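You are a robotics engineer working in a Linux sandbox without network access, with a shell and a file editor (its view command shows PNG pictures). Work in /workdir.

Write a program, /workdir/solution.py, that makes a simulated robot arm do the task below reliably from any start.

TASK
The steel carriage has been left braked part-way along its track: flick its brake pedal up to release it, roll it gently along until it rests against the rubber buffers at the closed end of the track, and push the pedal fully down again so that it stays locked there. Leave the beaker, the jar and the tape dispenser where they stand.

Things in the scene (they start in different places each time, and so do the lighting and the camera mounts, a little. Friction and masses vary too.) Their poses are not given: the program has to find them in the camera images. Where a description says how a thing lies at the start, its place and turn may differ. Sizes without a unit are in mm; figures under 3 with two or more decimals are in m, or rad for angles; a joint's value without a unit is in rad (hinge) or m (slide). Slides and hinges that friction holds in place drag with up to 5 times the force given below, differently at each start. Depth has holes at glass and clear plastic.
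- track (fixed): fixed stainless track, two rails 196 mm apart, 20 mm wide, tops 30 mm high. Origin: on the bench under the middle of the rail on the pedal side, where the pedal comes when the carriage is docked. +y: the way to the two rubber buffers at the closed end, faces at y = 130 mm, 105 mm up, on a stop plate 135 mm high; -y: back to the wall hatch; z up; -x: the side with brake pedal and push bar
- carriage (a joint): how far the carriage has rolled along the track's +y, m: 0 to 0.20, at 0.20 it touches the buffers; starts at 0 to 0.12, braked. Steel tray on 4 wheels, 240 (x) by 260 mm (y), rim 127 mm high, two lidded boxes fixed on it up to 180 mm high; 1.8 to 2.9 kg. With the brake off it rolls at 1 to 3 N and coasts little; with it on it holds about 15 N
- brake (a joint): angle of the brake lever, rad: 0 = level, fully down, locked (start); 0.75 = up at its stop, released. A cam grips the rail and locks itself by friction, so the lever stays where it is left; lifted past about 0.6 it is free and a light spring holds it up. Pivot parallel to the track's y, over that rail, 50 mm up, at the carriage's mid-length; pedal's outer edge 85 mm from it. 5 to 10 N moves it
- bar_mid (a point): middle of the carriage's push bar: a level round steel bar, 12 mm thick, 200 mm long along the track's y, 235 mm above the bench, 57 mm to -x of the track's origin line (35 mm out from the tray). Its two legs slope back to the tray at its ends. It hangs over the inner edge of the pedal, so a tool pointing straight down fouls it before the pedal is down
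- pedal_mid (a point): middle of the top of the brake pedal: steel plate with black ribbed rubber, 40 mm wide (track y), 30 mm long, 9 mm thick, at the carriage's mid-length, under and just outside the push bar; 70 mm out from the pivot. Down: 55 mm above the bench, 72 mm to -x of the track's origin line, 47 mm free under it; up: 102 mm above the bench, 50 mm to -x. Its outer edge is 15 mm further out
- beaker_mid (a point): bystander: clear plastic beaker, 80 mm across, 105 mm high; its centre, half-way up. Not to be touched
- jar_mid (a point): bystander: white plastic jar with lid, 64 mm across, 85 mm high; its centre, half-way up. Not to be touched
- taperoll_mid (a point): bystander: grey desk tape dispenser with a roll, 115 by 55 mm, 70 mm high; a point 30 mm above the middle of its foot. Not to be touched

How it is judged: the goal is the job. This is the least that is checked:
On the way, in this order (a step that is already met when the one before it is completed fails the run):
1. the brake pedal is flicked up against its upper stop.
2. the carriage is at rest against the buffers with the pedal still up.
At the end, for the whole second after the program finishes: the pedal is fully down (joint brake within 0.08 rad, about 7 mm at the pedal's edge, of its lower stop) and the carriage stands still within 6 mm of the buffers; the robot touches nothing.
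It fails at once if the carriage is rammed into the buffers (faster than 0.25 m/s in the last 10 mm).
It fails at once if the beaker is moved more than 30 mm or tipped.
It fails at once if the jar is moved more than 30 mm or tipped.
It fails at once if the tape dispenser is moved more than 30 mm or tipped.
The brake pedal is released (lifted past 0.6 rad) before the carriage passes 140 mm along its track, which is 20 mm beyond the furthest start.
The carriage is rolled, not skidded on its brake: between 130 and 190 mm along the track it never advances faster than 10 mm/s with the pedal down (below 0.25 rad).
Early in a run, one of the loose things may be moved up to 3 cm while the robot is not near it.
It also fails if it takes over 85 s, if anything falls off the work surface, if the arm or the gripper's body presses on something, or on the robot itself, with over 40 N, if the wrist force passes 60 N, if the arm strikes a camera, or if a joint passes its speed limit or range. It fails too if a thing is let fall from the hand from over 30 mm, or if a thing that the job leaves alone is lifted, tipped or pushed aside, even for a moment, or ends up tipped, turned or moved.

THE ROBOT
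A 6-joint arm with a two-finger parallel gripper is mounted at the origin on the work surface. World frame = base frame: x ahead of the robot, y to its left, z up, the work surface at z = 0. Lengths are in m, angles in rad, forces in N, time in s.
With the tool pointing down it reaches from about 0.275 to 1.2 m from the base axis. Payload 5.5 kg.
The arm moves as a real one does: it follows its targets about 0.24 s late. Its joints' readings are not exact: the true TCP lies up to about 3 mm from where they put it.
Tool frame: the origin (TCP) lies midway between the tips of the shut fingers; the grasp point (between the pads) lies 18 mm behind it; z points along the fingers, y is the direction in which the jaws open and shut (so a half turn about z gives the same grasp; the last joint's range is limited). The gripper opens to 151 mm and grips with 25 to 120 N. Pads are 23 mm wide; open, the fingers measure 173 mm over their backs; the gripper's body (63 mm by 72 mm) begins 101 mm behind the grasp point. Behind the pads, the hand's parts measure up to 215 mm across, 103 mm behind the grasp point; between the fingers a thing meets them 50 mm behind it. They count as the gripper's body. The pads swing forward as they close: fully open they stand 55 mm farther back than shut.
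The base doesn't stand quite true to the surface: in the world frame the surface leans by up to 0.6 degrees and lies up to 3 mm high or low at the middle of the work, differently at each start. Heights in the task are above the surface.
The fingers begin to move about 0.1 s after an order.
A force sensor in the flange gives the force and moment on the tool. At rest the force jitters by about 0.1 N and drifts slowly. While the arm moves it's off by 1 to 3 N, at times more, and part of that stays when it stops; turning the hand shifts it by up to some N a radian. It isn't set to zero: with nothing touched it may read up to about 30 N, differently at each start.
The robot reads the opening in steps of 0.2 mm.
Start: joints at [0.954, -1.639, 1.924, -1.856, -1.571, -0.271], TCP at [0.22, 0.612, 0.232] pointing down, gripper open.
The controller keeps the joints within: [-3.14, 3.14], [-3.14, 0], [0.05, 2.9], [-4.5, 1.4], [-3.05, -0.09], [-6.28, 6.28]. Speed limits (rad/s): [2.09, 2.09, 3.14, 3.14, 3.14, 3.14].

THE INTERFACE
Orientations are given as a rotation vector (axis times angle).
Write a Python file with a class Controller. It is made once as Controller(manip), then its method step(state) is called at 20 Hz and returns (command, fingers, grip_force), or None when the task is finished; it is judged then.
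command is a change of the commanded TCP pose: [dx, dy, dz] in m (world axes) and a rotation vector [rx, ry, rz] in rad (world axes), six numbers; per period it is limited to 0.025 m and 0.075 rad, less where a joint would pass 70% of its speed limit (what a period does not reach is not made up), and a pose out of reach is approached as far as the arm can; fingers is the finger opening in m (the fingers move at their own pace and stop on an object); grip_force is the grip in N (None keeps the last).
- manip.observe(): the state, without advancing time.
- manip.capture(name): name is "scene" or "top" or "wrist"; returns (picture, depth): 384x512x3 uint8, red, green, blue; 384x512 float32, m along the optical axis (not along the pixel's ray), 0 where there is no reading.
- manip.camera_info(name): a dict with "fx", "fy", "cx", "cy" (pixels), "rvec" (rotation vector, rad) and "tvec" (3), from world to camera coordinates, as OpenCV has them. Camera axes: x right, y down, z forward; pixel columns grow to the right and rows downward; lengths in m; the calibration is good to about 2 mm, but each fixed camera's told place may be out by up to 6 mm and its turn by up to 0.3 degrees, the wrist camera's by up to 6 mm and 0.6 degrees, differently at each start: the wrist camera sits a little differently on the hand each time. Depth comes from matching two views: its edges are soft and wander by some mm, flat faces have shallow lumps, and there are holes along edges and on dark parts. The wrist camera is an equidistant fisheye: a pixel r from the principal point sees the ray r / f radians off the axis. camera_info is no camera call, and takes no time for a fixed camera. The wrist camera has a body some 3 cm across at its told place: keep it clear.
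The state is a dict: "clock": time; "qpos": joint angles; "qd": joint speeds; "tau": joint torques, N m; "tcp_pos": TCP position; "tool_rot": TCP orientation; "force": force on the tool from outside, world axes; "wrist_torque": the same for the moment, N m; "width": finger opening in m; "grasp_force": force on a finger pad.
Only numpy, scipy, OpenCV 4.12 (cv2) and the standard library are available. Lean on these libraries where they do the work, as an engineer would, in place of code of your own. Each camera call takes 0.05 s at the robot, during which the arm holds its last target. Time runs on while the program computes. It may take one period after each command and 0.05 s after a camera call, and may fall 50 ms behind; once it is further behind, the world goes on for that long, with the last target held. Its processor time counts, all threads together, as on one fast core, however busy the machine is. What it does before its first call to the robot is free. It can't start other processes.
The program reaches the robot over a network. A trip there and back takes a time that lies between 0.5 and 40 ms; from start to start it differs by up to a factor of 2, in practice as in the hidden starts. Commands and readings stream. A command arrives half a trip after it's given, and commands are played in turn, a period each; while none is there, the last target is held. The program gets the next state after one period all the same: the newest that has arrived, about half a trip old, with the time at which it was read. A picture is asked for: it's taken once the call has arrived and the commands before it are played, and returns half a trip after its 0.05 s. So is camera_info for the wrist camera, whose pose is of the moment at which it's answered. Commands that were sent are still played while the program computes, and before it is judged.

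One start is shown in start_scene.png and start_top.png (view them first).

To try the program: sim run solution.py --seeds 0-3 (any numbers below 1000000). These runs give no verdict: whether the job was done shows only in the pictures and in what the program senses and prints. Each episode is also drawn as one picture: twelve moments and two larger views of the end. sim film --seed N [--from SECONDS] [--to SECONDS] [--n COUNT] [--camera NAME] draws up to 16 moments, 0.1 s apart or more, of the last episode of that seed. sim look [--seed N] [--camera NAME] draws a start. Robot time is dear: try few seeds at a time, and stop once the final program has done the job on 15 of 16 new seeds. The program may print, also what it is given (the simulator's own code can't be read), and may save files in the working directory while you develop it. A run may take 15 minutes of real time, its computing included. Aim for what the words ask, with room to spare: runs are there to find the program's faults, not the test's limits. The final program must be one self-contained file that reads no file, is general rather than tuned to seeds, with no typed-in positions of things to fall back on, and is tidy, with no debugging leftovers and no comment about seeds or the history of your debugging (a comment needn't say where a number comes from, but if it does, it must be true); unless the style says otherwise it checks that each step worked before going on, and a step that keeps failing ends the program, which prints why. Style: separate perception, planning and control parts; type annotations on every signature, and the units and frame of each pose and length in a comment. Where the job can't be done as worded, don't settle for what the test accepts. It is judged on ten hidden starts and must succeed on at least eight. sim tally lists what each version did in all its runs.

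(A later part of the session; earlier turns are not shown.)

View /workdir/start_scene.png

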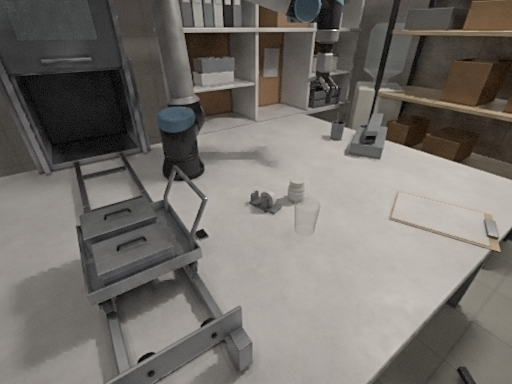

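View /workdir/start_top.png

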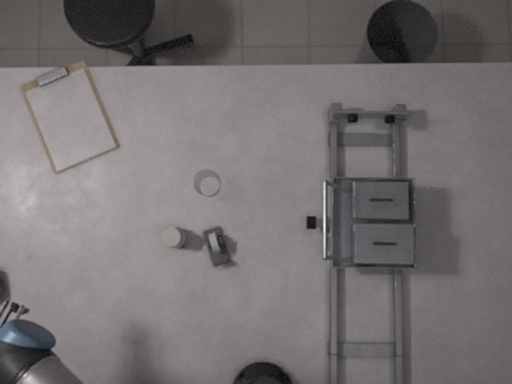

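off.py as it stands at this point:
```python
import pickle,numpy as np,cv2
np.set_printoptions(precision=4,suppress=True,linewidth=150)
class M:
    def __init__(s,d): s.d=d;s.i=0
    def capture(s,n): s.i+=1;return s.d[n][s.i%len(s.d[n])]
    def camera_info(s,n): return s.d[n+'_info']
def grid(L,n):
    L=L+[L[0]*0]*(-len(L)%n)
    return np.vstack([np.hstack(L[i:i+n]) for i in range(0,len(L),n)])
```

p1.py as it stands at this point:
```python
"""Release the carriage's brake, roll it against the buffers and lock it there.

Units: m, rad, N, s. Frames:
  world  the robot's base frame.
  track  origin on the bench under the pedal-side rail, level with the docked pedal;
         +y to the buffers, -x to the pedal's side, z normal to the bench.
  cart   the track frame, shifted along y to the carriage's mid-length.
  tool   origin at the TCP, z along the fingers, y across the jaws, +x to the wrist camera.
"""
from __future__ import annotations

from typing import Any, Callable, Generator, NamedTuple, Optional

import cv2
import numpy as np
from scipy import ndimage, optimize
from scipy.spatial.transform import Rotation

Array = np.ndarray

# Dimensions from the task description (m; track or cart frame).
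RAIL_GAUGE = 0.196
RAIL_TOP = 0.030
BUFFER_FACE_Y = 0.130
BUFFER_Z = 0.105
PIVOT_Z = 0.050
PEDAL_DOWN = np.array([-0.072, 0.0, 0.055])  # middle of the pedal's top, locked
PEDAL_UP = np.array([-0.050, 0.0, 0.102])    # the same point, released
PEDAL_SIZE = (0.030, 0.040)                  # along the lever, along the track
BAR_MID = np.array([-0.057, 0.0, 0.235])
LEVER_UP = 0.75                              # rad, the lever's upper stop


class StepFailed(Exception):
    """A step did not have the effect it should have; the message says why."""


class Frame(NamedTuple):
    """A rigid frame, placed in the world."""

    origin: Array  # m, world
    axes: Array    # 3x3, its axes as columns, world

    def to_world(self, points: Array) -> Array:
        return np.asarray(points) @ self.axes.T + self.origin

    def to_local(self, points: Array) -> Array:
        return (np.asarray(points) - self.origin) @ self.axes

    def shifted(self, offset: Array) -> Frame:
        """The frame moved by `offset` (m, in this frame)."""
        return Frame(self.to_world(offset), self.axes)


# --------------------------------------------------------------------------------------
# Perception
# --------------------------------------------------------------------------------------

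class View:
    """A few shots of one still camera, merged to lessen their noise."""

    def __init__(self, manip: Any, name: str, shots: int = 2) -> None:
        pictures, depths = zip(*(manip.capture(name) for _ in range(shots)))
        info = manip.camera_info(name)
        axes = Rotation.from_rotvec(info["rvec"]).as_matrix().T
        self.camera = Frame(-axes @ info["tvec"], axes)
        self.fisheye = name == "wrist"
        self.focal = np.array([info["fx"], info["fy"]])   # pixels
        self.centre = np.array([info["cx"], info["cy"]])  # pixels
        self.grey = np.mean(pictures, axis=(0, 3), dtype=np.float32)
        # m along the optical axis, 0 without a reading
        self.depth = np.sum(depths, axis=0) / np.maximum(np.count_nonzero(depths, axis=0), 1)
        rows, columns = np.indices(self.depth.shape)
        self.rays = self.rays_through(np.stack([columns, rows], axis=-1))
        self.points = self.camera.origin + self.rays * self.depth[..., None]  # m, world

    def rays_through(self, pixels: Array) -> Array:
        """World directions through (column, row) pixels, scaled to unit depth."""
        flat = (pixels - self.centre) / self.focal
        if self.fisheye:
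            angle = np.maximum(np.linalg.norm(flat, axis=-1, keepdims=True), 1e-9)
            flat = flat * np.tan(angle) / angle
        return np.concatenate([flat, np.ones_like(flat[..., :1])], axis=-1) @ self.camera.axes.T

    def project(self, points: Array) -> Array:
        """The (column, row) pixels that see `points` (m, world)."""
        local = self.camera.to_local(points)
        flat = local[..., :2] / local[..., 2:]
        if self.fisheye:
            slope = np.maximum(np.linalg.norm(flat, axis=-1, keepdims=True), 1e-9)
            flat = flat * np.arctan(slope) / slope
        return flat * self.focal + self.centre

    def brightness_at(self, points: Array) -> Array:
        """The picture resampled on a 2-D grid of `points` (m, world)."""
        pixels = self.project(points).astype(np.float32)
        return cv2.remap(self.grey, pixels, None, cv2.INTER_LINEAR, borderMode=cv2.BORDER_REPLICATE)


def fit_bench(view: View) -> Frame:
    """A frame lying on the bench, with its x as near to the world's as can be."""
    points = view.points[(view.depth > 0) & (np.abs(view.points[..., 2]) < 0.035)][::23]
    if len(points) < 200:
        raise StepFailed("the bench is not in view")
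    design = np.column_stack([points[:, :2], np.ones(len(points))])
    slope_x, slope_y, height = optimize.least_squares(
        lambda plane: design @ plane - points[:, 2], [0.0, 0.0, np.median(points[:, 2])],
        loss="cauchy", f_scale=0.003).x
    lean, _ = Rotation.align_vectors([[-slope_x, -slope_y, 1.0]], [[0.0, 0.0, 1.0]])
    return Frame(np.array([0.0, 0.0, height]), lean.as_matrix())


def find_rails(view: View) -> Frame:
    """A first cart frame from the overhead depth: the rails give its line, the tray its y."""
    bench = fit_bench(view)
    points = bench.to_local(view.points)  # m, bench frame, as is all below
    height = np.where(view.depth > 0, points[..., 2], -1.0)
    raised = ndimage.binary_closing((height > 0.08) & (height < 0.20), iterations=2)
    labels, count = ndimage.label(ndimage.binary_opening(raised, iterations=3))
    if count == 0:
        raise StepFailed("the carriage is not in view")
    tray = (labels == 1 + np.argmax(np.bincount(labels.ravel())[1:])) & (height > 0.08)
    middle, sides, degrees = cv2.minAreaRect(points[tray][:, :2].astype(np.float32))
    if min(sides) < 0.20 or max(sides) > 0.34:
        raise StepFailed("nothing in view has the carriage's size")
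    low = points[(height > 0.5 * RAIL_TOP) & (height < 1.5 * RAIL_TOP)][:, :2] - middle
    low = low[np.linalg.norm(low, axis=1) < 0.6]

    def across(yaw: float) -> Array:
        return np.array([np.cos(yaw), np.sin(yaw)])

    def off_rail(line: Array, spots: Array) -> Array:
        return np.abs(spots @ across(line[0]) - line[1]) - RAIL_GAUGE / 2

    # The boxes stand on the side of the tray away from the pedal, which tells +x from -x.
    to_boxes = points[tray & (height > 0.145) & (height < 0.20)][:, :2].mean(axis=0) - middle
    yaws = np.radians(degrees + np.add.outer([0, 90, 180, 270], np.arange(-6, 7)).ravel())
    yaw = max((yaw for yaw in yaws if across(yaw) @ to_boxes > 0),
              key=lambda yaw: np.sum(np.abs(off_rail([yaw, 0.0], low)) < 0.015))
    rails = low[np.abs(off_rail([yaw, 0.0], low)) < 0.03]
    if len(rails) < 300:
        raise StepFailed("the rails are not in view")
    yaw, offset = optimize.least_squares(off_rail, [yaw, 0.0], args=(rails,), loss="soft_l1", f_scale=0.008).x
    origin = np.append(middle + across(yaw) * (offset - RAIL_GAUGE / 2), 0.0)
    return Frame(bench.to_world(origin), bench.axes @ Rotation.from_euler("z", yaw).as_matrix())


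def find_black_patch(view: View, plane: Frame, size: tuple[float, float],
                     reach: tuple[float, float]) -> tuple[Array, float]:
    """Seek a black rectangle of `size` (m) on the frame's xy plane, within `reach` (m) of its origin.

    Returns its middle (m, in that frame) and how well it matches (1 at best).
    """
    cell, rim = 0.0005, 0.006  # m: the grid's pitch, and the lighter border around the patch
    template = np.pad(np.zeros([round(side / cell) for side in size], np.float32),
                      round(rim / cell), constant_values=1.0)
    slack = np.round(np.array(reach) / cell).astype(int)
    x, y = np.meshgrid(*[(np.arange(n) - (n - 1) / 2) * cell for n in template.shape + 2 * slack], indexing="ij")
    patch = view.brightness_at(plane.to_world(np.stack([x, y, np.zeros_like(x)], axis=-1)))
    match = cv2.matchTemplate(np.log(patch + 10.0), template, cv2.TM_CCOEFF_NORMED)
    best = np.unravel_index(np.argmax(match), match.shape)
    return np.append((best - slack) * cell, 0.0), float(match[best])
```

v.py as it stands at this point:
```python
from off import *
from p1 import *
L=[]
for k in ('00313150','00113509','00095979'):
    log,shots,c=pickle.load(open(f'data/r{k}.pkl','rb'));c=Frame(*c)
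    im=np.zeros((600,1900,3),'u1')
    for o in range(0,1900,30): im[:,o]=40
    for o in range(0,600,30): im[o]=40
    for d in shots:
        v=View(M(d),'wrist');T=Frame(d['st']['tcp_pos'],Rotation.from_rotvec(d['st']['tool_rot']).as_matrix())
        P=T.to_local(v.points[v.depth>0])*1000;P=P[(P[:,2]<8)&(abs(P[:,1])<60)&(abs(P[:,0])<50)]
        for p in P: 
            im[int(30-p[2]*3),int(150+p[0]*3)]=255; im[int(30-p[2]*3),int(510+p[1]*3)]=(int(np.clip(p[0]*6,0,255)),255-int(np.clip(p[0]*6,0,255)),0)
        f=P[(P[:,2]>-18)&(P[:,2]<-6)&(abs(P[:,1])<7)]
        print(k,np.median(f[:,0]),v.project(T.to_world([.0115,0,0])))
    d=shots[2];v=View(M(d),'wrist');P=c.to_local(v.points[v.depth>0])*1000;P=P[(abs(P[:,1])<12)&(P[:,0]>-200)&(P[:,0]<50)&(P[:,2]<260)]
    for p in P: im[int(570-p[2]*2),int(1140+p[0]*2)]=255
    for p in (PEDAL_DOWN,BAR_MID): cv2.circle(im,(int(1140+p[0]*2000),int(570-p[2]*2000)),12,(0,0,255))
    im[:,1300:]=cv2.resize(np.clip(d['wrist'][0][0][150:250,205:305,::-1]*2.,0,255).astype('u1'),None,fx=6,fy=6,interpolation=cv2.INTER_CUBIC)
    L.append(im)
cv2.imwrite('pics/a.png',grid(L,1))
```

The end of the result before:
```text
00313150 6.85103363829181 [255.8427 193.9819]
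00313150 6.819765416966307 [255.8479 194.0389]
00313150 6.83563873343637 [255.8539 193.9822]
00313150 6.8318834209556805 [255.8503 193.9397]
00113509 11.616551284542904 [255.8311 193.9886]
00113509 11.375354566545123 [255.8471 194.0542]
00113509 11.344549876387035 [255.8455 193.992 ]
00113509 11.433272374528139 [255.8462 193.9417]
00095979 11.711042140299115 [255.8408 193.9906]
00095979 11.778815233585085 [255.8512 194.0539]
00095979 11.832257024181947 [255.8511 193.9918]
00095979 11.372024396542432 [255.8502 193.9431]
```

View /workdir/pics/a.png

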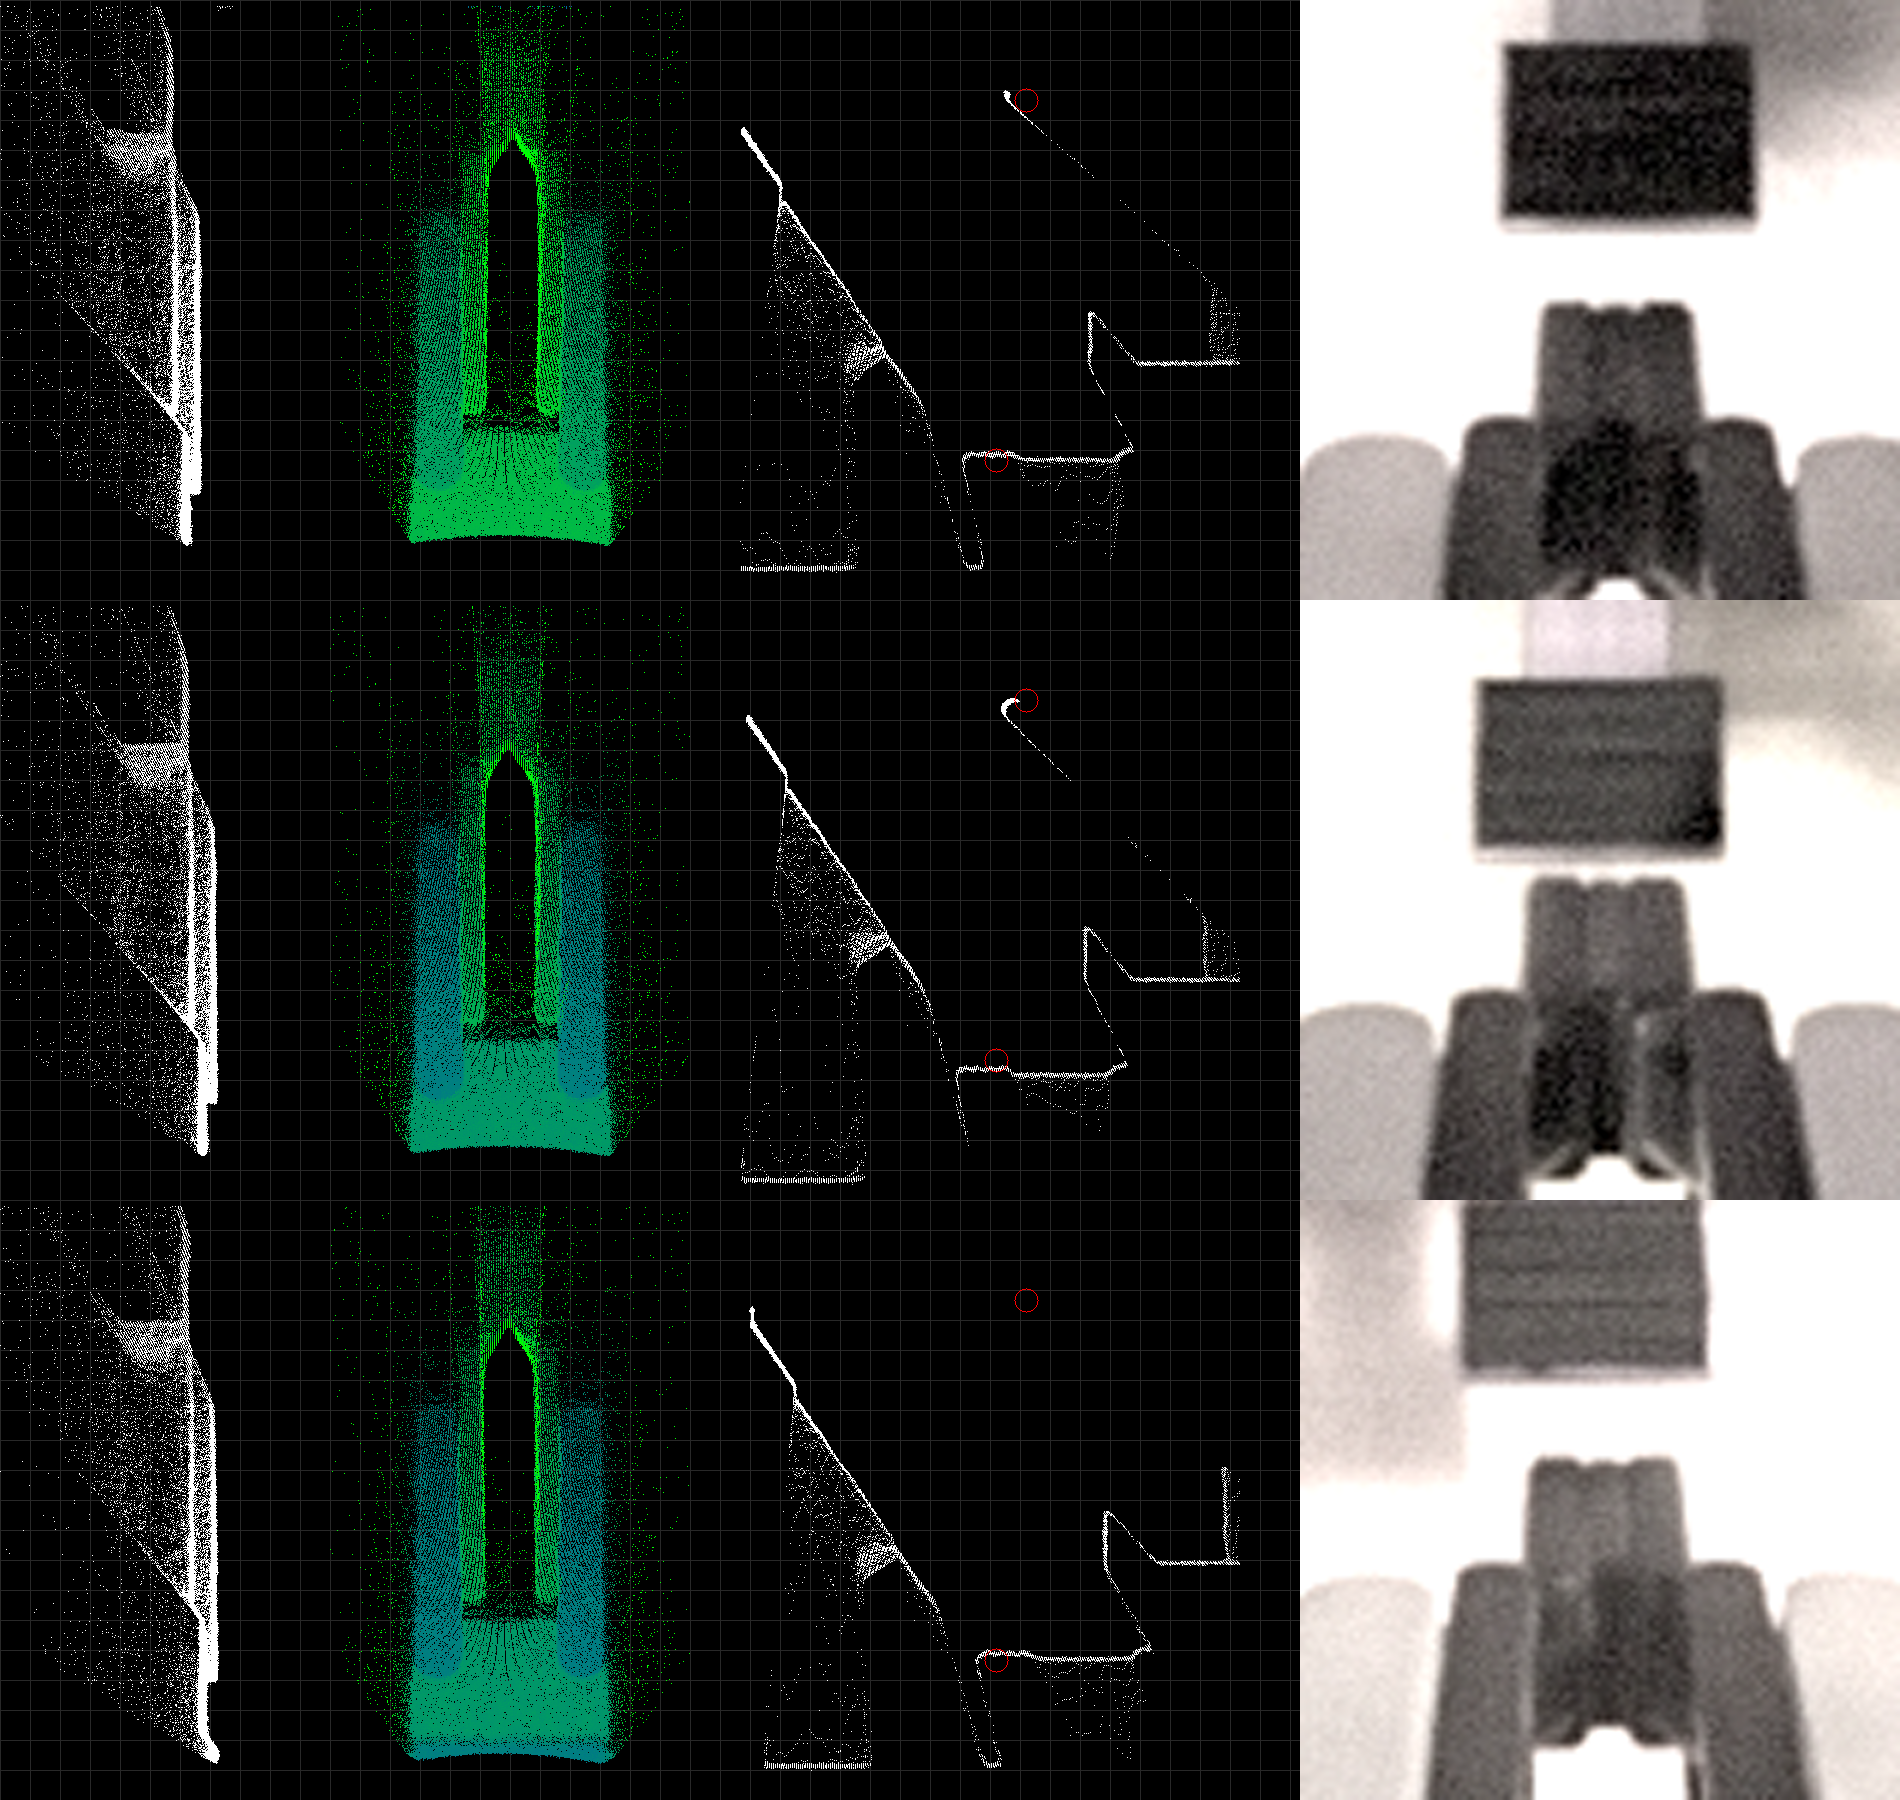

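```bash
cd /workdir; python3 - <<'E'
s=open('p1.py').read()
a=s.index('# Dimensions from'); b=s.index('class StepFailed')
s=s[:a]+'''# The track and the carriage (m; cart frame unless noted).
RAIL_GAUGE = 0.196
RAIL_TOP = 0.030
TRAVEL_RANGE = (0.080, 0.200)                # from the start to the buffers
BUFFERS = np.array([[0.043, 0.140, 0.105],   # middles of the two buffers, track frame
                    [0.153, 0.140, 0.105]])
BUFFER_SIZE = (0.030, 0.022)                 # as seen from above: along x, along y
BAR_REAR_END = np.array([-0.057, -0.106, 0.235])
PIVOT = np.array([0.0, 0.0, 0.050])
PEDAL_TOP = np.array([-0.071, 0.0, 0.005])   # middle of the pedal's top, lever frame
PEDAL_SIZE = (0.030, 0.040)                  # along the lever, along the track
LEVER_DOWN, LEVER_UP = 0.0, 0.75             # rad, the lever's stops

# The robot.
PERIOD = 0.05                # s between commands
FINGER_HALF_WIDTH = 0.0115   # m, tool x
FINGER_THICKNESS = 0.011     # m, tool y


'''+s[b:]
s=s.replace('''  tool   origin''','''  lever  the cart frame, moved up to the brake's pivot and turning with the lever.
  tool   origin''')
s=s.replace('Array = np.ndarray\n','''Array = np.ndarray
Command = tuple[Array, float, float]    # pose change (m and rad, world), opening (m), grip (N)
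Motion = Generator[Command, None, Any]  # yields one command a period
''')
s=s.replace('''self.axes)


# ---''','''self.axes)


def lever_frame(cart: Frame, angle: float) -> Frame:
    """The lever frame with the pedal lifted by `angle` (rad)."""
    return Frame(cart.to_world(PIVOT), cart.axes @ Rotation.from_euler("y", angle).as_matrix())


# ---''')
s=s.replace('''name: str, shots: int = 2) -> None:
        pictures, depths = zip(*(manip.capture(name) for _ in range(shots)))''','''name: str, correction: Array | float = 0.0) -> None:
        """`correction` (m, world) is added to the camera's told place."""
        pictures, depths = zip(*(manip.capture(name) for _ in range(3)))''').replace('info["tvec"], axes','info["tvec"] + correction, axes')
s+='''

def survey(view: View) -> tuple[Frame, float]:
    """From overhead: the cart frame, good to a centimetre, and the way left to the buffers (m)."""
    cart = find_rails(view)
    offset, match = find_black_patch(view, cart.shifted(PIVOT + PEDAL_TOP), PEDAL_SIZE, (0.02, 0.025))
    if match < MIN_MATCH:
        raise StepFailed("the pedal cannot be seen from overhead")
    cart = cart.shifted(offset)
    usual, spread = np.mean(TRAVEL_RANGE), np.ptp(TRAVEL_RANGE) / 2 + 0.02
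    offsets, matches = zip(*(find_black_patch(view, cart.shifted(buffer + [0.0, usual, 0.0]),
                                              BUFFER_SIZE, (0.015, spread)) for buffer in BUFFERS))
    if min(matches) < MIN_MATCH or np.ptp(offsets, axis=0)[1] > 0.008:
        raise StepFailed("the two buffers cannot be seen from overhead")
    return cart, float(usual + np.mean(offsets, axis=0)[1])


def find_obstacles(view: View, cart: Frame) -> Array:
    """From overhead: points (m, cart frame) of what stands on the bench, clear things included."""
    points = cart.to_local(view.points)
    holes = view.depth == 0
    eye, rays = cart.to_local(view.camera.origin), view.rays[holes] @ cart.axes
    points[holes] = eye + rays * (BYSTANDER_HEIGHT - eye[2]) / rays[:, 2:]
    labels, _ = ndimage.label(points[..., 2] > 0.03, structure=np.ones((3, 3)))
    return points[(labels > 0) & (np.bincount(labels.ravel())[labels] > 60)]


def wrist_camera_error(view: View, tool: Frame) -> Array:
    """How far (m, tool frame) the wrist camera sees the shut fingertips from where they are."""
    x, y, z = tool.to_local(view.points[view.depth > 0]).T
    on_fingers = (np.abs(x - FINGER_HALF_WIDTH) < 0.012) & (np.abs(y) < 0.008) & (np.abs(z + 0.02) < 0.01)
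    if on_fingers.sum() < 20:
        raise StepFailed("the wrist camera does not see the shut fingers")
    side = np.median(x[on_fingers])
    # On the plane of their near side, the fingertips stand out dark against the bench.
    y, z = np.meshgrid(np.arange(-0.025, 0.025, 0.00025), np.arange(-0.02, 0.02, 0.00025))
    patch = view.brightness_at(tool.to_world(np.stack([np.full_like(y, side), y, z], axis=-1)))
    dark = patch < np.mean(np.percentile(patch, [5, 75]))
    across_both = dark.mean(axis=1) * np.ptp(y) > FINGER_THICKNESS
    if not across_both[0] or across_both[-1]:
        raise StepFailed("the fingertips do not stand out in the wrist picture")
    return np.array([side - FINGER_HALF_WIDTH, y[dark].mean(), z[np.argmin(across_both), 0]])


def inspect_pedal(view: View, cart: Frame, find_line: bool) -> tuple[Frame, float]:
    """From the wrist: a better cart frame, and the lever's angle (rad).

    With `find_line` the pedal is known to be down, so that it also fixes the frame's x.
    """
    under_pedal = cart.to_world([PEDAL_TOP[0], 0.0, 0.0])
    cart = cart.shifted([0.0, 0.0, -fit_bench(view).to_local(under_pedal)[2]])
    angle = LEVER_DOWN if find_line else measure_lever(view, cart)
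    offset, match = find_black_patch(view, lever_frame(cart, angle).shifted(PEDAL_TOP), PEDAL_SIZE, (0.02, 0.025))
    if match < MIN_MATCH:
        raise StepFailed("the wrist camera does not see the pedal")
    cart = cart.shifted(offset * [find_line, 1.0, 0.0])
    return cart, measure_lever(view, cart)


def measure_lever(view: View, cart: Frame) -> float:
    """The lever's angle (rad), from the depth of the pedal's top."""
    x, y, z = (cart.to_local(view.points[view.depth > 0]) - PIVOT).T
    angles = np.arctan2(z, -x) - np.arctan2(PEDAL_TOP[2], -PEDAL_TOP[0])
    on_pedal = ((np.abs(np.hypot(x, z) + PEDAL_TOP[0]) < 0.009) & (np.abs(y) < 0.014)
                & (angles > LEVER_DOWN - 0.2) & (angles < LEVER_UP + 0.2))
    if on_pedal.sum() < 30:
        raise StepFailed("the wrist camera has no depth on the pedal")
    return float(np.median(angles[on_pedal]))


# --------------------------------------------------------------------------------------
# Planning
# --------------------------------------------------------------------------------------
# The jaws always open along the track. They take the pedal by its sides, which lets the hand
# stay nearly upright: it leans out just enough to pass the push bar, and so keeps away from
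# the things on the bench. All poses are tool frames in the world.

LEAN_DOWN, LEAN_UP = np.radians([22.0, 29.0])  # from upright, with the pedal down and up
PINCH_RADIUS = 0.077                           # m from the pivot to where the pads hold the pedal
PINCH_DEPTH = 0.013                            # m from that point on to the TCP
HAND_REACH = 0.120                             # m, cart -x: the hand's limit below BYSTANDER_HEIGHT


def leaning_pose(cart: Frame, point: Array, lean: float, depth: float = 0.0) -> Frame:
    """The tool leaning out by `lean` (rad), its TCP `depth` (m) beyond `point` (m, world)."""
    sin, cos = np.sin(lean), np.cos(lean)
    axes = cart.axes @ np.array([[cos, 0.0, sin], [0.0, -1.0, 0.0], [sin, 0.0, -cos]])
    return Frame(point, axes).shifted([0.0, 0.0, depth])


def pinch_pose(cart: Frame, angle: float) -> Frame:
    """Holding the pedal at lever `angle` (rad)."""
    point = lever_frame(cart, angle).to_world([-PINCH_RADIUS, 0.0, 0.0])
    return leaning_pose(cart, point, np.interp(angle, [LEVER_DOWN, LEVER_UP], [LEAN_DOWN, LEAN_UP]), PINCH_DEPTH)


def backed_off(pose: Frame) -> Frame:
    """`pose`, drawn back along the fingers until they are clear of what they held."""
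    return pose.shifted([0.0, 0.0, -0.045])


def viewing_pose(cart: Frame) -> Frame:
    """Above the bystanders, the wrist camera seeing the pedal between the bar and the fingers."""
    return leaning_pose(cart, cart.to_world([-0.135, 0.0, 0.140]), LEAN_UP)


def descent_pose(cart: Frame) -> Frame:
    """Over the pedal: the hand comes in to here before it sinks below the bystanders' tops."""
    return leaning_pose(cart, cart.to_world([-0.095, 0.0, 0.135]), LEAN_UP)


def pushing_pose(cart: Frame, gap: float) -> Frame:
    """The back of a shut finger `gap` (m) behind the push bar's rear end."""
    return leaning_pose(cart, cart.to_world(BAR_REAR_END - [0.0, FINGER_THICKNESS + gap, 0.0]), LEAN_UP, 0.014)


def beside_bar(cart: Frame, pose: Frame) -> Frame:
    """`pose`, moved out from the push bar's line so that the hand can pass along it."""
    return Frame(pose.origin - 0.07 * cart.axes[:, 0], pose.axes)


def check_room(obstacles: Array, travel: float) -> None:
    """Refuse if `obstacles` (m, cart frame) are in the hand's way, here or `travel` (m) further on."""
    outward = -obstacles[:, 0]
    near = obstacles[(outward > HAND_REACH - 0.012) & (outward < HAND_REACH)]
    if any(np.sum(np.abs(near[:, 1] - y) < 0.055) > 8 for y in (0.0, travel)):
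        raise StepFailed("something stands too near the pedal for the hand to pass")


# --------------------------------------------------------------------------------------
# Control
# --------------------------------------------------------------------------------------

GRIP = 40.0               # N
JAWS_CLEAR = 0.056        # m, an opening that passes over the pedal
COLLISION_FORCE = 20.0    # N, ends a move that should touch nothing
FORCE_LIMIT = 42.0        # N, ends any push
LEVER_TOLERANCE = 0.05    # rad from a stop, as the wrist camera measures it
DOCK_TOLERANCE = 0.005    # m from the buffers, as the cameras measure it
ATTEMPTS = 3


class Arm:
    """Keeps the commanded pose, and turns wanted poses into commands."""

    def __init__(self, state: dict[str, Any]) -> None:
        self.state = state
        self.target = self.pose
        self.opening = 0.0  # m
        self.force_zero = state["force"]

    @property
    def pose(self) -> Frame:
        """The measured tool frame."""
        return Frame(self.state["tcp_pos"], Rotation.from_rotvec(self.state["tool_rot"]).as_matrix())

    @property
    def force(self) -> Array:
        """The force on the tool (N, world axes), less what it was at the last tare."""
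        return self.state["force"] - self.force_zero

    def command(self, pose: Frame) -> Command:
        turn = Rotation.from_matrix(pose.axes @ self.target.axes.T).as_rotvec()
        change = np.concatenate([pose.origin - self.target.origin, turn])
        self.target = pose
        return change, self.opening, GRIP

    def hold(self, seconds: float) -> Motion:
        for _ in range(round(seconds / PERIOD)):
            yield self.command(self.target)

    def settle(self) -> Motion:
        """Let the arm catch up with its target, and tare the force. It must touch nothing."""
        yield from self.hold(0.5)
        if np.linalg.norm(self.pose.origin - self.target.origin) > 0.004:
            raise StepFailed("the arm does not reach the pose it was sent to")
        self.force_zero = self.state["force"]

    def set_fingers(self, opening: float) -> Motion:
        """Order an `opening` (m) and wait until the fingers have stopped."""
        self.opening = opening
        yield from self.hold(0.25)
        for _ in range(20):
            width = self.state["width"]
            yield from self.hold(0.15)
            if abs(self.state["width"] - width) < 0.0003:
                return

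    def move(self, goal: Frame, speed: float = 0.2) -> Motion:
        """Move straight through free space, easing in and out, at up to `speed` (m/s) and 1 rad/s."""
        start, force = self.target, self.state["force"]
        shift = goal.origin - start.origin
        turn = Rotation.from_matrix(goal.axes @ start.axes.T)
        seconds = max(np.pi / 2 * max(np.linalg.norm(shift) / speed, turn.magnitude()), 0.5)
        for phase in np.linspace(0.0, np.pi, round(seconds / PERIOD) + 1)[1:]:
            share = (1.0 - np.cos(phase)) / 2
            yield self.command(Frame(start.origin + share * shift, (turn ** share).as_matrix() @ start.axes))
            if np.linalg.norm(self.state["force"] - force) > COLLISION_FORCE:
                raise StepFailed("the hand met something on a path that should be free")


class Job:
    """The steps of the task. Each is checked with the wrist camera, and repeated if need be."""

    def __init__(self, manip: Any, arm: Arm) -> None:
        self.manip = manip
        self.arm = arm
        self.camera_error = np.zeros(3)  # m, tool frame
        self.lever = LEVER_DOWN          # rad, as last seen
        self.cart: Frame                 # as last seen
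        self.track: Frame

    def run(self) -> Motion:
        try:
            yield from self.find_carriage()
            yield from self.repeat(self.release_brake, self.is_released, "the pedal does not stay up")
            yield from self.repeat(self.roll_to_buffers, self.is_docked, "the carriage is not at the buffers")
            yield from self.repeat(self.apply_brake, self.is_locked, "the carriage is not locked at the buffers")
            print(f"Done: {self.status()}.")
        except StepFailed as failure:
            print(f"Stopped: {failure}.")

    def repeat(self, step: Callable[[], Motion], worked: Callable[[], bool], complaint: str) -> Motion:
        for _ in range(ATTEMPTS):
            yield from step()
            yield from self.look()
            if worked():
                return
            print(f"Check failed: {complaint} ({self.status()}).")
        raise StepFailed(f"{complaint} after {ATTEMPTS} attempts")

    def gap(self) -> float:
        """The way (m) left to the buffers."""
        return float(-self.track.to_local(self.cart.origin)[1])

    def status(self) -> str:
        return f"lever at {self.lever:.3f} rad, carriage {1000 * self.gap():.1f} mm from the buffers"

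    def is_released(self) -> bool:
        return self.lever > LEVER_UP - LEVER_TOLERANCE

    def is_docked(self) -> bool:
        return self.gap() < DOCK_TOLERANCE

    def is_locked(self) -> bool:
        return self.is_docked() and self.lever < LEVER_DOWN + LEVER_TOLERANCE

    def find_carriage(self) -> Motion:
        """Calibrate the wrist camera, then find the carriage from overhead and from close by."""
        yield from self.arm.set_fingers(0.0)
        self.camera_error = wrist_camera_error(View(self.manip, "wrist"), self.arm.pose)
        overhead = View(self.manip, "top")
        self.cart, travel = survey(overhead)
        check_room(find_obstacles(overhead, self.cart), travel)
        above = viewing_pose(self.cart.shifted([-0.03, 0.0, 0.09]))
        yield from self.arm.move(above, speed=0.35)
        yield from self.look(find_line=True)
        self.track = self.cart.shifted([0.0, travel, 0.0])

    def look(self, find_line: bool = False) -> Motion:
        """Update the cart frame and the lever's angle from the viewing pose."""
        yield from self.arm.move(viewing_pose(self.cart))
        yield from self.arm.settle()
        view = View(self.manip, "wrist", -self.arm.pose.axes @ self.camera_error)
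        self.cart, self.lever = inspect_pedal(view, self.cart, find_line)

    def release_brake(self) -> Motion:
        yield from self.work_pedal(LEVER_UP, preload=0.0)

    def apply_brake(self) -> Motion:
        yield from self.work_pedal(LEVER_DOWN, preload=5.0)

    def work_pedal(self, stop: float, preload: float) -> Motion:
        """Take the pedal by its sides, swing it to `stop` (rad), let go and withdraw."""
        arm, pinch = self.arm, pinch_pose(self.cart, self.lever)
        arm.opening = JAWS_CLEAR
        yield from arm.move(descent_pose(self.cart))
        yield from arm.move(backed_off(pinch))
        yield from arm.move(pinch, speed=0.06)
        yield from arm.settle()
        yield from arm.set_fingers(PEDAL_SIZE[1] + 0.005)
        yield from arm.set_fingers(0.0)
        if abs(arm.state["width"] - PEDAL_SIZE[1]) < 0.005:
            yield from self.swing_lever(stop, preload)
        yield from arm.set_fingers(JAWS_CLEAR)
        yield from arm.move(backed_off(arm.target), speed=0.1)
        yield from arm.move(descent_pose(self.cart))

    def swing_lever(self, stop: float, preload: float) -> Motion:
        """Carry the held pedal round its arc until it meets `stop` (rad).

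        The hand gives way to forces across the arc, but keeps `preload` (N) towards the buffers.
        """
        arm, angle = self.arm, self.lever
        sense = 1.0 if stop == LEVER_UP else -1.0
        give = np.zeros(3)  # m, world: how far the hand has yielded from the planned arc
        drag = 0.0          # N, the lever's resistance before the stop
        while (left := sense * (stop - angle)) > -0.06:
            axes = lever_frame(self.cart, angle).axes
            force = arm.force @ axes
            resistance = -sense * force[2]
            if left > 0.06:
                drag = resistance
            if resistance > drag + 10.0 or np.linalg.norm(force) > FORCE_LIMIT:
                break
            angle += sense * np.interp(left, [0.05, 0.15], [0.05, 0.2]) * PERIOD
            give += axes @ [force[0], force[1] + preload, 0.0] * 5e-5 * PERIOD
            planned = pinch_pose(self.cart, angle)
            yield arm.command(Frame(planned.origin + give, planned.axes))
        yield from arm.hold(0.3)

    def roll_to_buffers(self) -> Motion:
        """Push the bar's rear end until the buffers push back, pause there, and withdraw."""
        arm, ahead = self.arm, self.cart.axes[:, 1]
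        start = pushing_pose(self.cart, gap=0.010)
        docked = pushing_pose(self.cart, gap=-self.gap())
        arm.opening = 0.0
        yield from arm.move(beside_bar(self.cart, start))
        yield from arm.move(start, speed=0.12)
        yield from arm.settle()
        drag = 0.0  # N, the carriage's resistance before the buffers
        while (left := (docked.origin - arm.target.origin) @ ahead) > -0.012:
            resistance = -arm.force @ ahead
            if left > 0.006:
                drag += 0.2 * (resistance - drag)
            elif resistance > drag + 6.0:
                break
            if np.linalg.norm(arm.force) > 25:
                break
            gone = (arm.target.origin - start.origin) @ ahead
            speed = min(np.interp(gone, [0.016, 0.035], [0.012, 0.045]), np.interp(left, [0.006, 0.04], [0.004, 0.045]))
            yield arm.command(Frame(arm.target.origin + ahead * speed * PERIOD, start.axes))
        yield from arm.hold(0.3)
        yield from arm.move(Frame(arm.target.origin - 0.012 * ahead, start.axes), speed=0.015)
        yield from arm.move(beside_bar(self.cart, arm.target))
        self.cart = self.cart.shifted([0.0, self.gap() - left, 0.0])


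class Controller:
    """Plays the job, one command a period."""

    def __init__(self, manip: Any) -> None:
        self.arm = Arm(manip.observe())
        self.commands = Job(manip, self.arm).run()

    def step(self, state: dict[str, Any]) -> Optional[Command]:
        self.arm.state = state
        return next(self.commands, None)
'''
s=s.replace('''------

class View''','''------

MIN_MATCH = 0.55          # least correlation at which a black patch counts as found
BYSTANDER_HEIGHT = 0.105  # m, the tallest of the loose things


class View''')
open('solution.py','w').write(s)
E
cat > tail.py <<'E'

import pickle
_C=Controller
class Rec:
    def __init__(s,m): s.m=m; s.shots=[]; s.cur=[]
    def observe(s): return s.m.observe()
    def capture(s,n): r=s.m.capture(n); s.cur.append(r); return r
    def camera_info(s,n):
        i=s.m.camera_info(n); s.shots.append({n:s.cur,n+'_info':i,'st':s.st}); s.cur=[]; return i
_ip=inspect_pedal; LOOK=[]
def inspect_pedal(v,c,f):
    r=_ip(v,c,f); LOOK.append((tuple(c),tuple(r[0]),r[1])); print('look',(c.to_local(r[0].origin)*1000).round(1),round(r[1],3),'match',round(MM[-1],2)); return r
_fb=find_black_patch; MM=[]
def find_black_patch(*a):
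    r=_fb(*a); MM.append(r[1]); return r
_we=wrist_camera_error
def wrist_camera_error(*a):
    r=_we(*a); print('cam',(r*1000).round(1)); return r
class Controller(_C):
    def __init__(s,m): s.m=m; s.rec=Rec(m); s.log=[]; super().__init__(s.rec)
    def step(s,st):
        s.rec.st=st; r=super().step(st)
        g=s.commands;names=[];loc={}
        while g is not None and g.gi_frame is not None:
            names.append(g.gi_code.co_name); loc.update({k:float(v) for k,v in g.gi_frame.f_locals.items() if k in('angle','left','drag','stop')}); g=g.gi_yieldfrom
        s.log.append((names,loc,s.arm.target.origin,s.arm.force,st))
        if r is None:
            k='%08d'%(abs(s.m.camera_info('top')['tvec'][0])*1e7);print(k)
            pickle.dump((s.log,s.rec.shots,LOOK),open(f'data/r{k}.pkl','wb'))
        return r
E
cat > lg.py <<'E'
from off import *
from solution import *
import sys
np.set_printoptions(precision=1,suppress=True,formatter={'float':'{:6.1f}'.format})
log,shots,LOOK=pickle.load(open(f'data/r{sys.argv[1]}.pkl','rb'));c=Frame(*LOOK[0][1])
for n,l,t,f,st in log[::int(sys.argv[2])]:
    if 'swing_lever' in n or ('work_pedal' in n and 'set_fingers' in n) or ('roll_to_buffers' in n and 'left' in l):
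        ax=lever_frame(c,l.get('angle',0)).axes
        print('%.2f'%st['clock'],n[-1][:6],' '.join('%s %.3f'%(k[0],v) for k,v in l.items() if k!='stop'),c.to_local(st['tcp_pos'])*1000,'F',f@ax,'w %.1f g %.0f'%(st['width']*1000,st['grasp_force']))
E
cat solution.py tail.py > dev.py; sim run dev.py --seeds 2; python3 lg.py 00313150 3
```

```text
seed 2: ran (31.71 s, 0.11 s of it while the program computed)
  peaks (forces smoothed over 0.04 s; joint_speed as a share of its limit): {'wrist_N': 22.82, 'joint_speed': 0.21}
  printed:
    cam [-4.5  1.  -2.7]
    look [ 3.5 -4.   1.6] 0.018 match 0.86
    look [ 0.  -1.   0.2] 0.747 match 0.87
    Stopped: the hand met something on a path that should be free.
    00313150
seed 2 drawn, picture: /workdir/pics/film_12_2.png
1 run
10.29 hold  [ -72.1   -0.0   39.4] F [  -0.1   -0.1   -0.3] w 56.0 g 0
10.44 hold  [ -72.1   -0.0   39.4] F [  -0.1    0.2   -0.1] w 45.1 g 0
10.59 hold  [ -72.1    0.0   39.4] F [   0.0   -0.0    0.0] w 44.9 g 0
10.74 hold  [ -72.1    0.0   39.4] F [  -0.2   -0.2   -0.2] w 44.9 g 0
10.89 hold  [ -72.3    0.0   39.3] F [  -3.9   -1.7    3.3] w 38.3 g 43
11.04 swing_ a 0.028 d -3.187 l 0.732 [ -72.3   -0.0   39.3] F [  -4.0   -1.8    3.1] w 38.3 g 43
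11.19 swing_ a 0.058 d -1.245 l 0.702 [ -72.4   -0.1   39.5] F [  -4.8   -0.4    1.2] w 38.3 g 43
11.34 swing_ a 0.088 d 0.870 l 0.672 [ -72.3   -0.1   40.7] F [  -3.4    0.5   -0.9] w 38.1 g 43
11.49 swing_ a 0.118 d 7.772 l 0.642 [ -72.3   -0.2   42.4] F [   1.6    3.5   -7.8] w 38.1 g 42
11.64 swing_ a 0.148 d 5.006 l 0.612 [ -72.1   -0.3   44.5] F [  -1.9    0.7   -5.0] w 38.1 g 42
11.79 swing_ a 0.178 d 7.598 l 0.582 [ -71.8   -0.4   46.7] F [   1.1    3.1   -7.6] w 38.1 g 42
11.94 swing_ a 0.208 d 4.066 l 0.552 [ -71.5   -0.4   49.0] F [  -2.3    0.1   -4.1] w 38.1 g 43
12.09 swing_ a 0.238 d 8.569 l 0.522 [ -71.1   -0.4   51.2] F [   0.8    1.6   -8.6] w 38.1 g 42
12.24 swing_ a 0.268 d 6.108 l 0.492 [ -70.6   -0.4   53.5] F [  -2.7    0.4   -6.1] w 38.1 g 43
12.39 swing_ a 0.298 d 7.415 l 0.462 [ -70.1   -0.5   55.7] F [  -0.4    0.6   -7.4] w 38.1 g 42
12.54 swing_ a 0.328 d 3.979 l 0.432 [ -69.5   -0.5   58.0] F [  -4.7   -1.8   -4.0] w 38.1 g 43
12.69 swing_ a 0.358 d 6.924 l 0.402 [ -68.8   -0.5   60.2] F [  -0.4    0.1   -6.9] w 38.1 g 43
12.84 swing_ a 0.388 d 4.231 l 0.372 [ -68.1   -0.5   62.5] F [  -4.7   -2.0   -4.3] w 38.1 g 43
12.99 swing_ a 0.418 d 6.758 l 0.342 [ -67.3   -0.5   64.6] F [  -2.4    0.6   -6.8] w 38.1 g 43
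13.14 swing_ a 0.448 d 6.098 l 0.312 [ -66.4   -0.5   66.9] F [  -2.0   -0.7   -6.1] w 38.1 g 43
13.29 swing_ a 0.478 d 5.030 l 0.282 [ -65.4   -0.4   69.1] F [  -4.3   -0.9   -5.1] w 38.1 g 44
13.44 swing_ a 0.508 d 5.072 l 0.252 [ -64.4   -0.4   71.2] F [  -3.6   -1.4   -5.1] w 38.1 g 44
13.59 swing_ a 0.538 d 5.996 l 0.222 [ -63.3   -0.4   73.3] F [  -2.1   -1.0   -6.0] w 38.1 g 44
13.74 swing_ a 0.568 d 7.063 l 0.192 [ -62.2   -0.5   75.3] F [  -1.4    0.1   -7.1] w 38.1 g 44
13.89 swing_ a 0.598 d 6.301 l 0.162 [ -61.0   -0.4   77.3] F [  -1.8   -0.3   -6.3] w 38.1 g 44
14.04 swing_ a 0.626 d 6.760 l 0.133 [ -59.7   -0.4   79.3] F [  -2.1   -0.7   -6.8] w 38.1 g 44
14.19 swing_ a 0.648 d 5.875 l 0.108 [ -58.4   -0.4   81.3] F [  -2.1   -0.5   -5.9] w 38.1 g 44
14.34 swing_ a 0.666 d 6.754 l 0.089 [ -57.2   -0.4   83.0] F [  -1.9   -0.6   -6.8] w 38.1 g 44
14.49 swing_ a 0.680 d 5.847 l 0.074 [ -56.2   -0.4   84.4] F [  -1.5   -0.2   -5.9] w 38.1 g 44
14.64 swing_ a 0.691 d 6.153 l 0.062 [ -55.3   -0.4   85.5] F [  -1.7   -0.3   -6.2] w 38.1 g 44
14.79 swing_ a 0.700 d 6.153 l 0.053 [ -54.6   -0.4   86.4] F [  -0.5   -0.9   -6.1] w 38.1 g 44
14.94 swing_ a 0.708 d 6.153 l 0.045 [ -54.1   -0.4   87.0] F [  -0.4   -0.4   -6.0] w 38.1 g 44
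15.09 swing_ a 0.715 d 6.153 l 0.037 [ -53.6   -0.4   87.6] F [  -1.1   -1.4   -6.3] w 38.1 g 44
15.24 swing_ a 0.723 d 6.153 l 0.030 [ -53.2   -0.4   88.1] F [  -0.7   -0.8   -5.9] w 38.1 g 44
15.39 swing_ a 0.730 d 6.153 l 0.022 [ -52.8   -0.4   88.5] F [  -0.8   -0.3   -5.7] w 38.1 g 44
15.54 swing_ a 0.738 d 6.153 l 0.015 [ -52.4   -0.4   89.0] F [  -0.9   -0.7   -5.7] w 38.1 g 44
15.69 swing_ a 0.745 d 6.153 l 0.007 [ -52.0   -0.4   89.4] F [  -0.6   -0.4   -5.7] w 38.1 g 44
15.84 swing_ a 0.753 d 6.153 l -0.000 [ -51.6   -0.5   89.9] F [  -0.5   -0.7   -6.0] w 38.1 g 44
15.99 swing_ a 0.760 d 6.153 l -0.008 [ -51.2   -0.5   90.3] F [  -0.3   -0.6   -5.5] w 38.1 g 44
16.14 swing_ a 0.768 d 6.153 l -0.015 [ -50.7   -0.5   90.7] F [   1.2   -0.2   -6.0] w 38.1 g 44
16.29 swing_ a 0.775 d 6.153 l -0.023 [ -50.6   -0.5   90.9] F [   2.8    2.1   -9.2] w 38.1 g 44
16.44 swing_ a 0.783 d 6.153 l -0.030 [ -50.4   -0.6   91.1] F [   2.0    2.1  -12.2] w 38.1 g 44
16.59 swing_ a 0.790 d 6.153 l -0.038 [ -50.2   -0.8   91.2] F [   0.8    2.1  -14.2] w 38.1 g 44
16.74 hold a 0.795 d 6.153 l -0.045 [ -50.1   -0.8   91.4] F [   0.3    2.1  -16.8] w 38.1 g 44
16.89 hold a 0.795 d 6.153 l -0.045 [ -49.9   -0.9   91.5] F [  -0.2    1.8  -19.0] w 38.1 g 44
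17.04 hold  [ -49.9   -1.0   91.6] F [ -14.6    1.9  -13.5] w 38.1 g 44
17.19 hold  [ -48.9   -0.8   92.4] F [  -0.1   -0.2    0.6] w 44.5 g 0
17.34 hold  [ -48.0    0.0   93.7] F [  -0.6   -0.2    0.0] w 56.0 g 0
22.51 roll_t d 0.019 l 0.141 [ -50.4 -128.0  223.0] F [  -0.1   -0.1   -0.1] w 0.0 g 0
22.66 roll_t d 0.071 l 0.139 [ -50.3 -127.6  223.0] F [  -0.3   -0.1   -0.2] w 0.0 g 0
22.81 roll_t d 0.088 l 0.137 [ -50.2 -126.4  223.0] F [  -0.6   -0.0    0.1] w 0.0 g 0
22.96 roll_t d 0.167 l 0.135 [ -50.2 -124.7  223.0] F [  -0.9   -0.5   -0.1] w 0.0 g 0
23.11 roll_t d 0.295 l 0.133 [ -50.2 -123.0  223.0] F [  -0.1   -0.5    0.2] w 0.0 g 0
23.26 roll_t d 0.289 l 0.132 [ -50.2 -121.2  223.0] F [  -0.8   -0.5    0.2] w -0.0 g 0
23.41 roll_t d 0.322 l 0.130 [ -50.2 -119.4  223.0] F [  -0.7   -0.4    0.0] w -0.0 g 0
23.56 roll_t d 1.165 l 0.128 [ -50.2 -117.7  223.0] F [  -0.9   -1.6    1.2] w -0.0 g 1
23.71 roll_t d 1.744 l 0.126 [ -50.2 -116.0  223.0] F [  -0.9   -2.5    1.0] w -0.0 g 1
23.86 roll_t d 2.060 l 0.124 [ -50.2 -114.2  223.0] F [  -0.6   -1.8    1.8] w -0.0 g 1
24.01 roll_t d 2.073 l 0.122 [ -50.2 -112.3  223.0] F [  -1.1   -2.0    0.7] w -0.0 g 1
24.16 roll_t d 2.033 l 0.119 [ -50.2 -110.3  223.0] F [  -0.8   -1.9    1.0] w -0.0 g 1
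24.31 roll_t d 2.086 l 0.116 [ -50.2 -107.7  223.0] F [  -0.0   -2.5    0.6] w -0.0 g 1
24.46 roll_t d 2.220 l 0.111 [ -50.2 -104.5  223.0] F [  -0.3   -2.2    0.9] w -0.0 g 1
24.61 roll_t d 2.161 l 0.105 [ -50.1 -100.4  223.0] F [   0.1   -2.1    0.7] w -0.0 g 1
24.76 roll_t d 2.486 l 0.098 [ -50.1  -95.2  223.0] F [  -0.3   -3.0    0.3] w -0.0 g 1
24.91 roll_t d 2.345 l 0.092 [ -50.1  -89.0  223.0] F [   0.2   -2.1    0.6] w -0.0 g 1
25.06 roll_t d 2.419 l 0.085 [ -50.1  -82.5  223.0] F [   0.4   -2.7   -0.2] w -0.0 g 1
25.21 roll_t d 2.363 l 0.078 [ -50.1  -75.8  223.0] F [   0.7   -2.4   -0.2] w -0.0 g 1
25.36 roll_t d 2.416 l 0.071 [ -50.1  -69.1  223.0] F [   1.6   -3.0    0.0] w -0.0 g 1
25.51 roll_t d 2.641 l 0.065 [ -50.1  -62.3  223.0] F [   1.4   -2.6    0.9] w -0.0 g 1
25.66 roll_t d 2.470 l 0.058 [ -50.1  -55.6  223.0] F [   1.4   -2.0    0.5] w -0.0 g 1
25.81 roll_t d 2.247 l 0.051 [ -50.1  -48.8  223.0] F [   0.9   -2.1    0.3] w -0.0 g 1
25.96 roll_t d 2.197 l 0.044 [ -50.1  -42.1  223.0] F [   1.4   -2.3    0.7] w -0.0 g 1
26.11 roll_t d 2.244 l 0.038 [ -50.1  -35.3  223.0] F [   2.0   -2.3    0.2] w -0.0 g 1
26.26 roll_t d 2.452 l 0.032 [ -50.1  -28.6  223.0] F [   1.5   -2.9   -0.3] w -0.0 g 1
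26.41 roll_t d 2.418 l 0.027 [ -50.1  -22.4  223.0] F [   1.1   -2.2    0.1] w -0.0 g 1
26.56 roll_t d 2.286 l 0.023 [ -50.1  -16.9  223.1] F [   1.9   -2.4    0.4] w -0.0 g 1
26.71 roll_t d 2.253 l 0.019 [ -50.1  -12.3  223.1] F [   1.6   -2.2    0.6] w -0.0 g 1
26.86 roll_t d 2.372 l 0.016 [ -50.1   -8.4  223.0] F [   1.4   -2.6    1.2] w -0.0 g 1
27.01 roll_t d 2.358 l 0.014 [ -50.1   -5.2  223.0] F [   0.9   -2.3    0.4] w -0.0 g 1
27.16 roll_t d 2.208 l 0.012 [ -50.1   -2.5  223.0] F [   0.7   -1.7    0.5] w -0.0 g 1
27.31 roll_t d 2.266 l 0.011 [ -50.1   -0.3  223.0] F [   0.8   -2.5    1.0] w -0.0 g 1
27.46 roll_t d 2.349 l 0.009 [ -50.1    1.5  223.0] F [   1.6   -2.3    0.8] w -0.0 g 1
27.61 roll_t d 2.367 l 0.008 [ -50.1    3.0  223.0] F [   1.6   -2.4    0.8] w -0.0 g 1
27.76 roll_t d 2.166 l 0.007 [ -50.1    4.3  223.0] F [   0.4   -2.0    0.9] w -0.0 g 1
27.91 roll_t d 2.130 l 0.006 [ -50.1    5.3  223.0] F [   1.0   -2.2    1.2] w -0.0 g 1
28.06 roll_t d 2.097 l 0.006 [ -50.1    6.2  223.0] F [   0.8   -1.9    0.2] w -0.0 g 1
28.21 roll_t d 2.097 l 0.005 [ -50.1    6.9  223.0] F [   0.8   -1.9    0.9] w -0.0 g 1
28.36 roll_t d 2.097 l 0.005 [ -50.1    7.6  223.0] F [   1.0   -2.1    0.8] w -0.0 g 1
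28.51 roll_t d 2.097 l 0.004 [ -50.1    8.2  223.0] F [   1.3   -1.7    0.4] w -0.0 g 1
28.66 roll_t d 2.097 l 0.003 [ -50.1    8.8  223.0] F [   1.6   -1.5    0.8] w -0.0 g 1
28.81 roll_t d 2.097 l 0.003 [ -50.1    9.4  223.0] F [   1.4   -1.2    1.2] w -0.0 g 1
28.96 roll_t d 2.097 l 0.002 [ -50.1   10.0  223.0] F [   1.1   -1.9    1.1] w -0.0 g 1
29.11 roll_t d 2.097 l 0.002 [ -50.1   10.6  223.0] F [   1.3   -1.7    0.7] w -0.0 g 1
29.26 roll_t d 2.097 l 0.001 [ -50.1   11.2  223.0] F [   1.3   -2.3    0.9] w -0.0 g 1
29.41 roll_t d 2.097 l 0.000 [ -50.1   11.8  223.0] F [   1.2   -2.4    0.7] w -0.0 g 1
29.56 roll_t d 2.097 l -0.000 [ -50.0   12.2  223.0] F [  -0.2   -7.9    4.5] w -0.0 g 4
29.71 hold d 2.097 l -0.000 [ -50.0   12.4  222.9] F [  -2.5  -14.9    8.5] w 0.0 g 7
29.86 hold d 2.097 l -0.000 [ -50.0   12.5  222.9] F [  -3.6  -18.8   10.8] w 0.0 g 9
30.01 move d 2.097 l -0.000 [ -50.0   12.6  222.9] F [  -4.2  -20.1   11.7] w 0.0 g 10
30.16 move d 2.097 l -0.000 [ -50.0   12.5  222.9] F [  -3.3  -18.1   10.4] w 0.0 g 9
30.31 move d 2.097 l -0.000 [ -50.0   12.2  223.0] F [   0.4   -9.3    4.7] w -0.0 g 4
```

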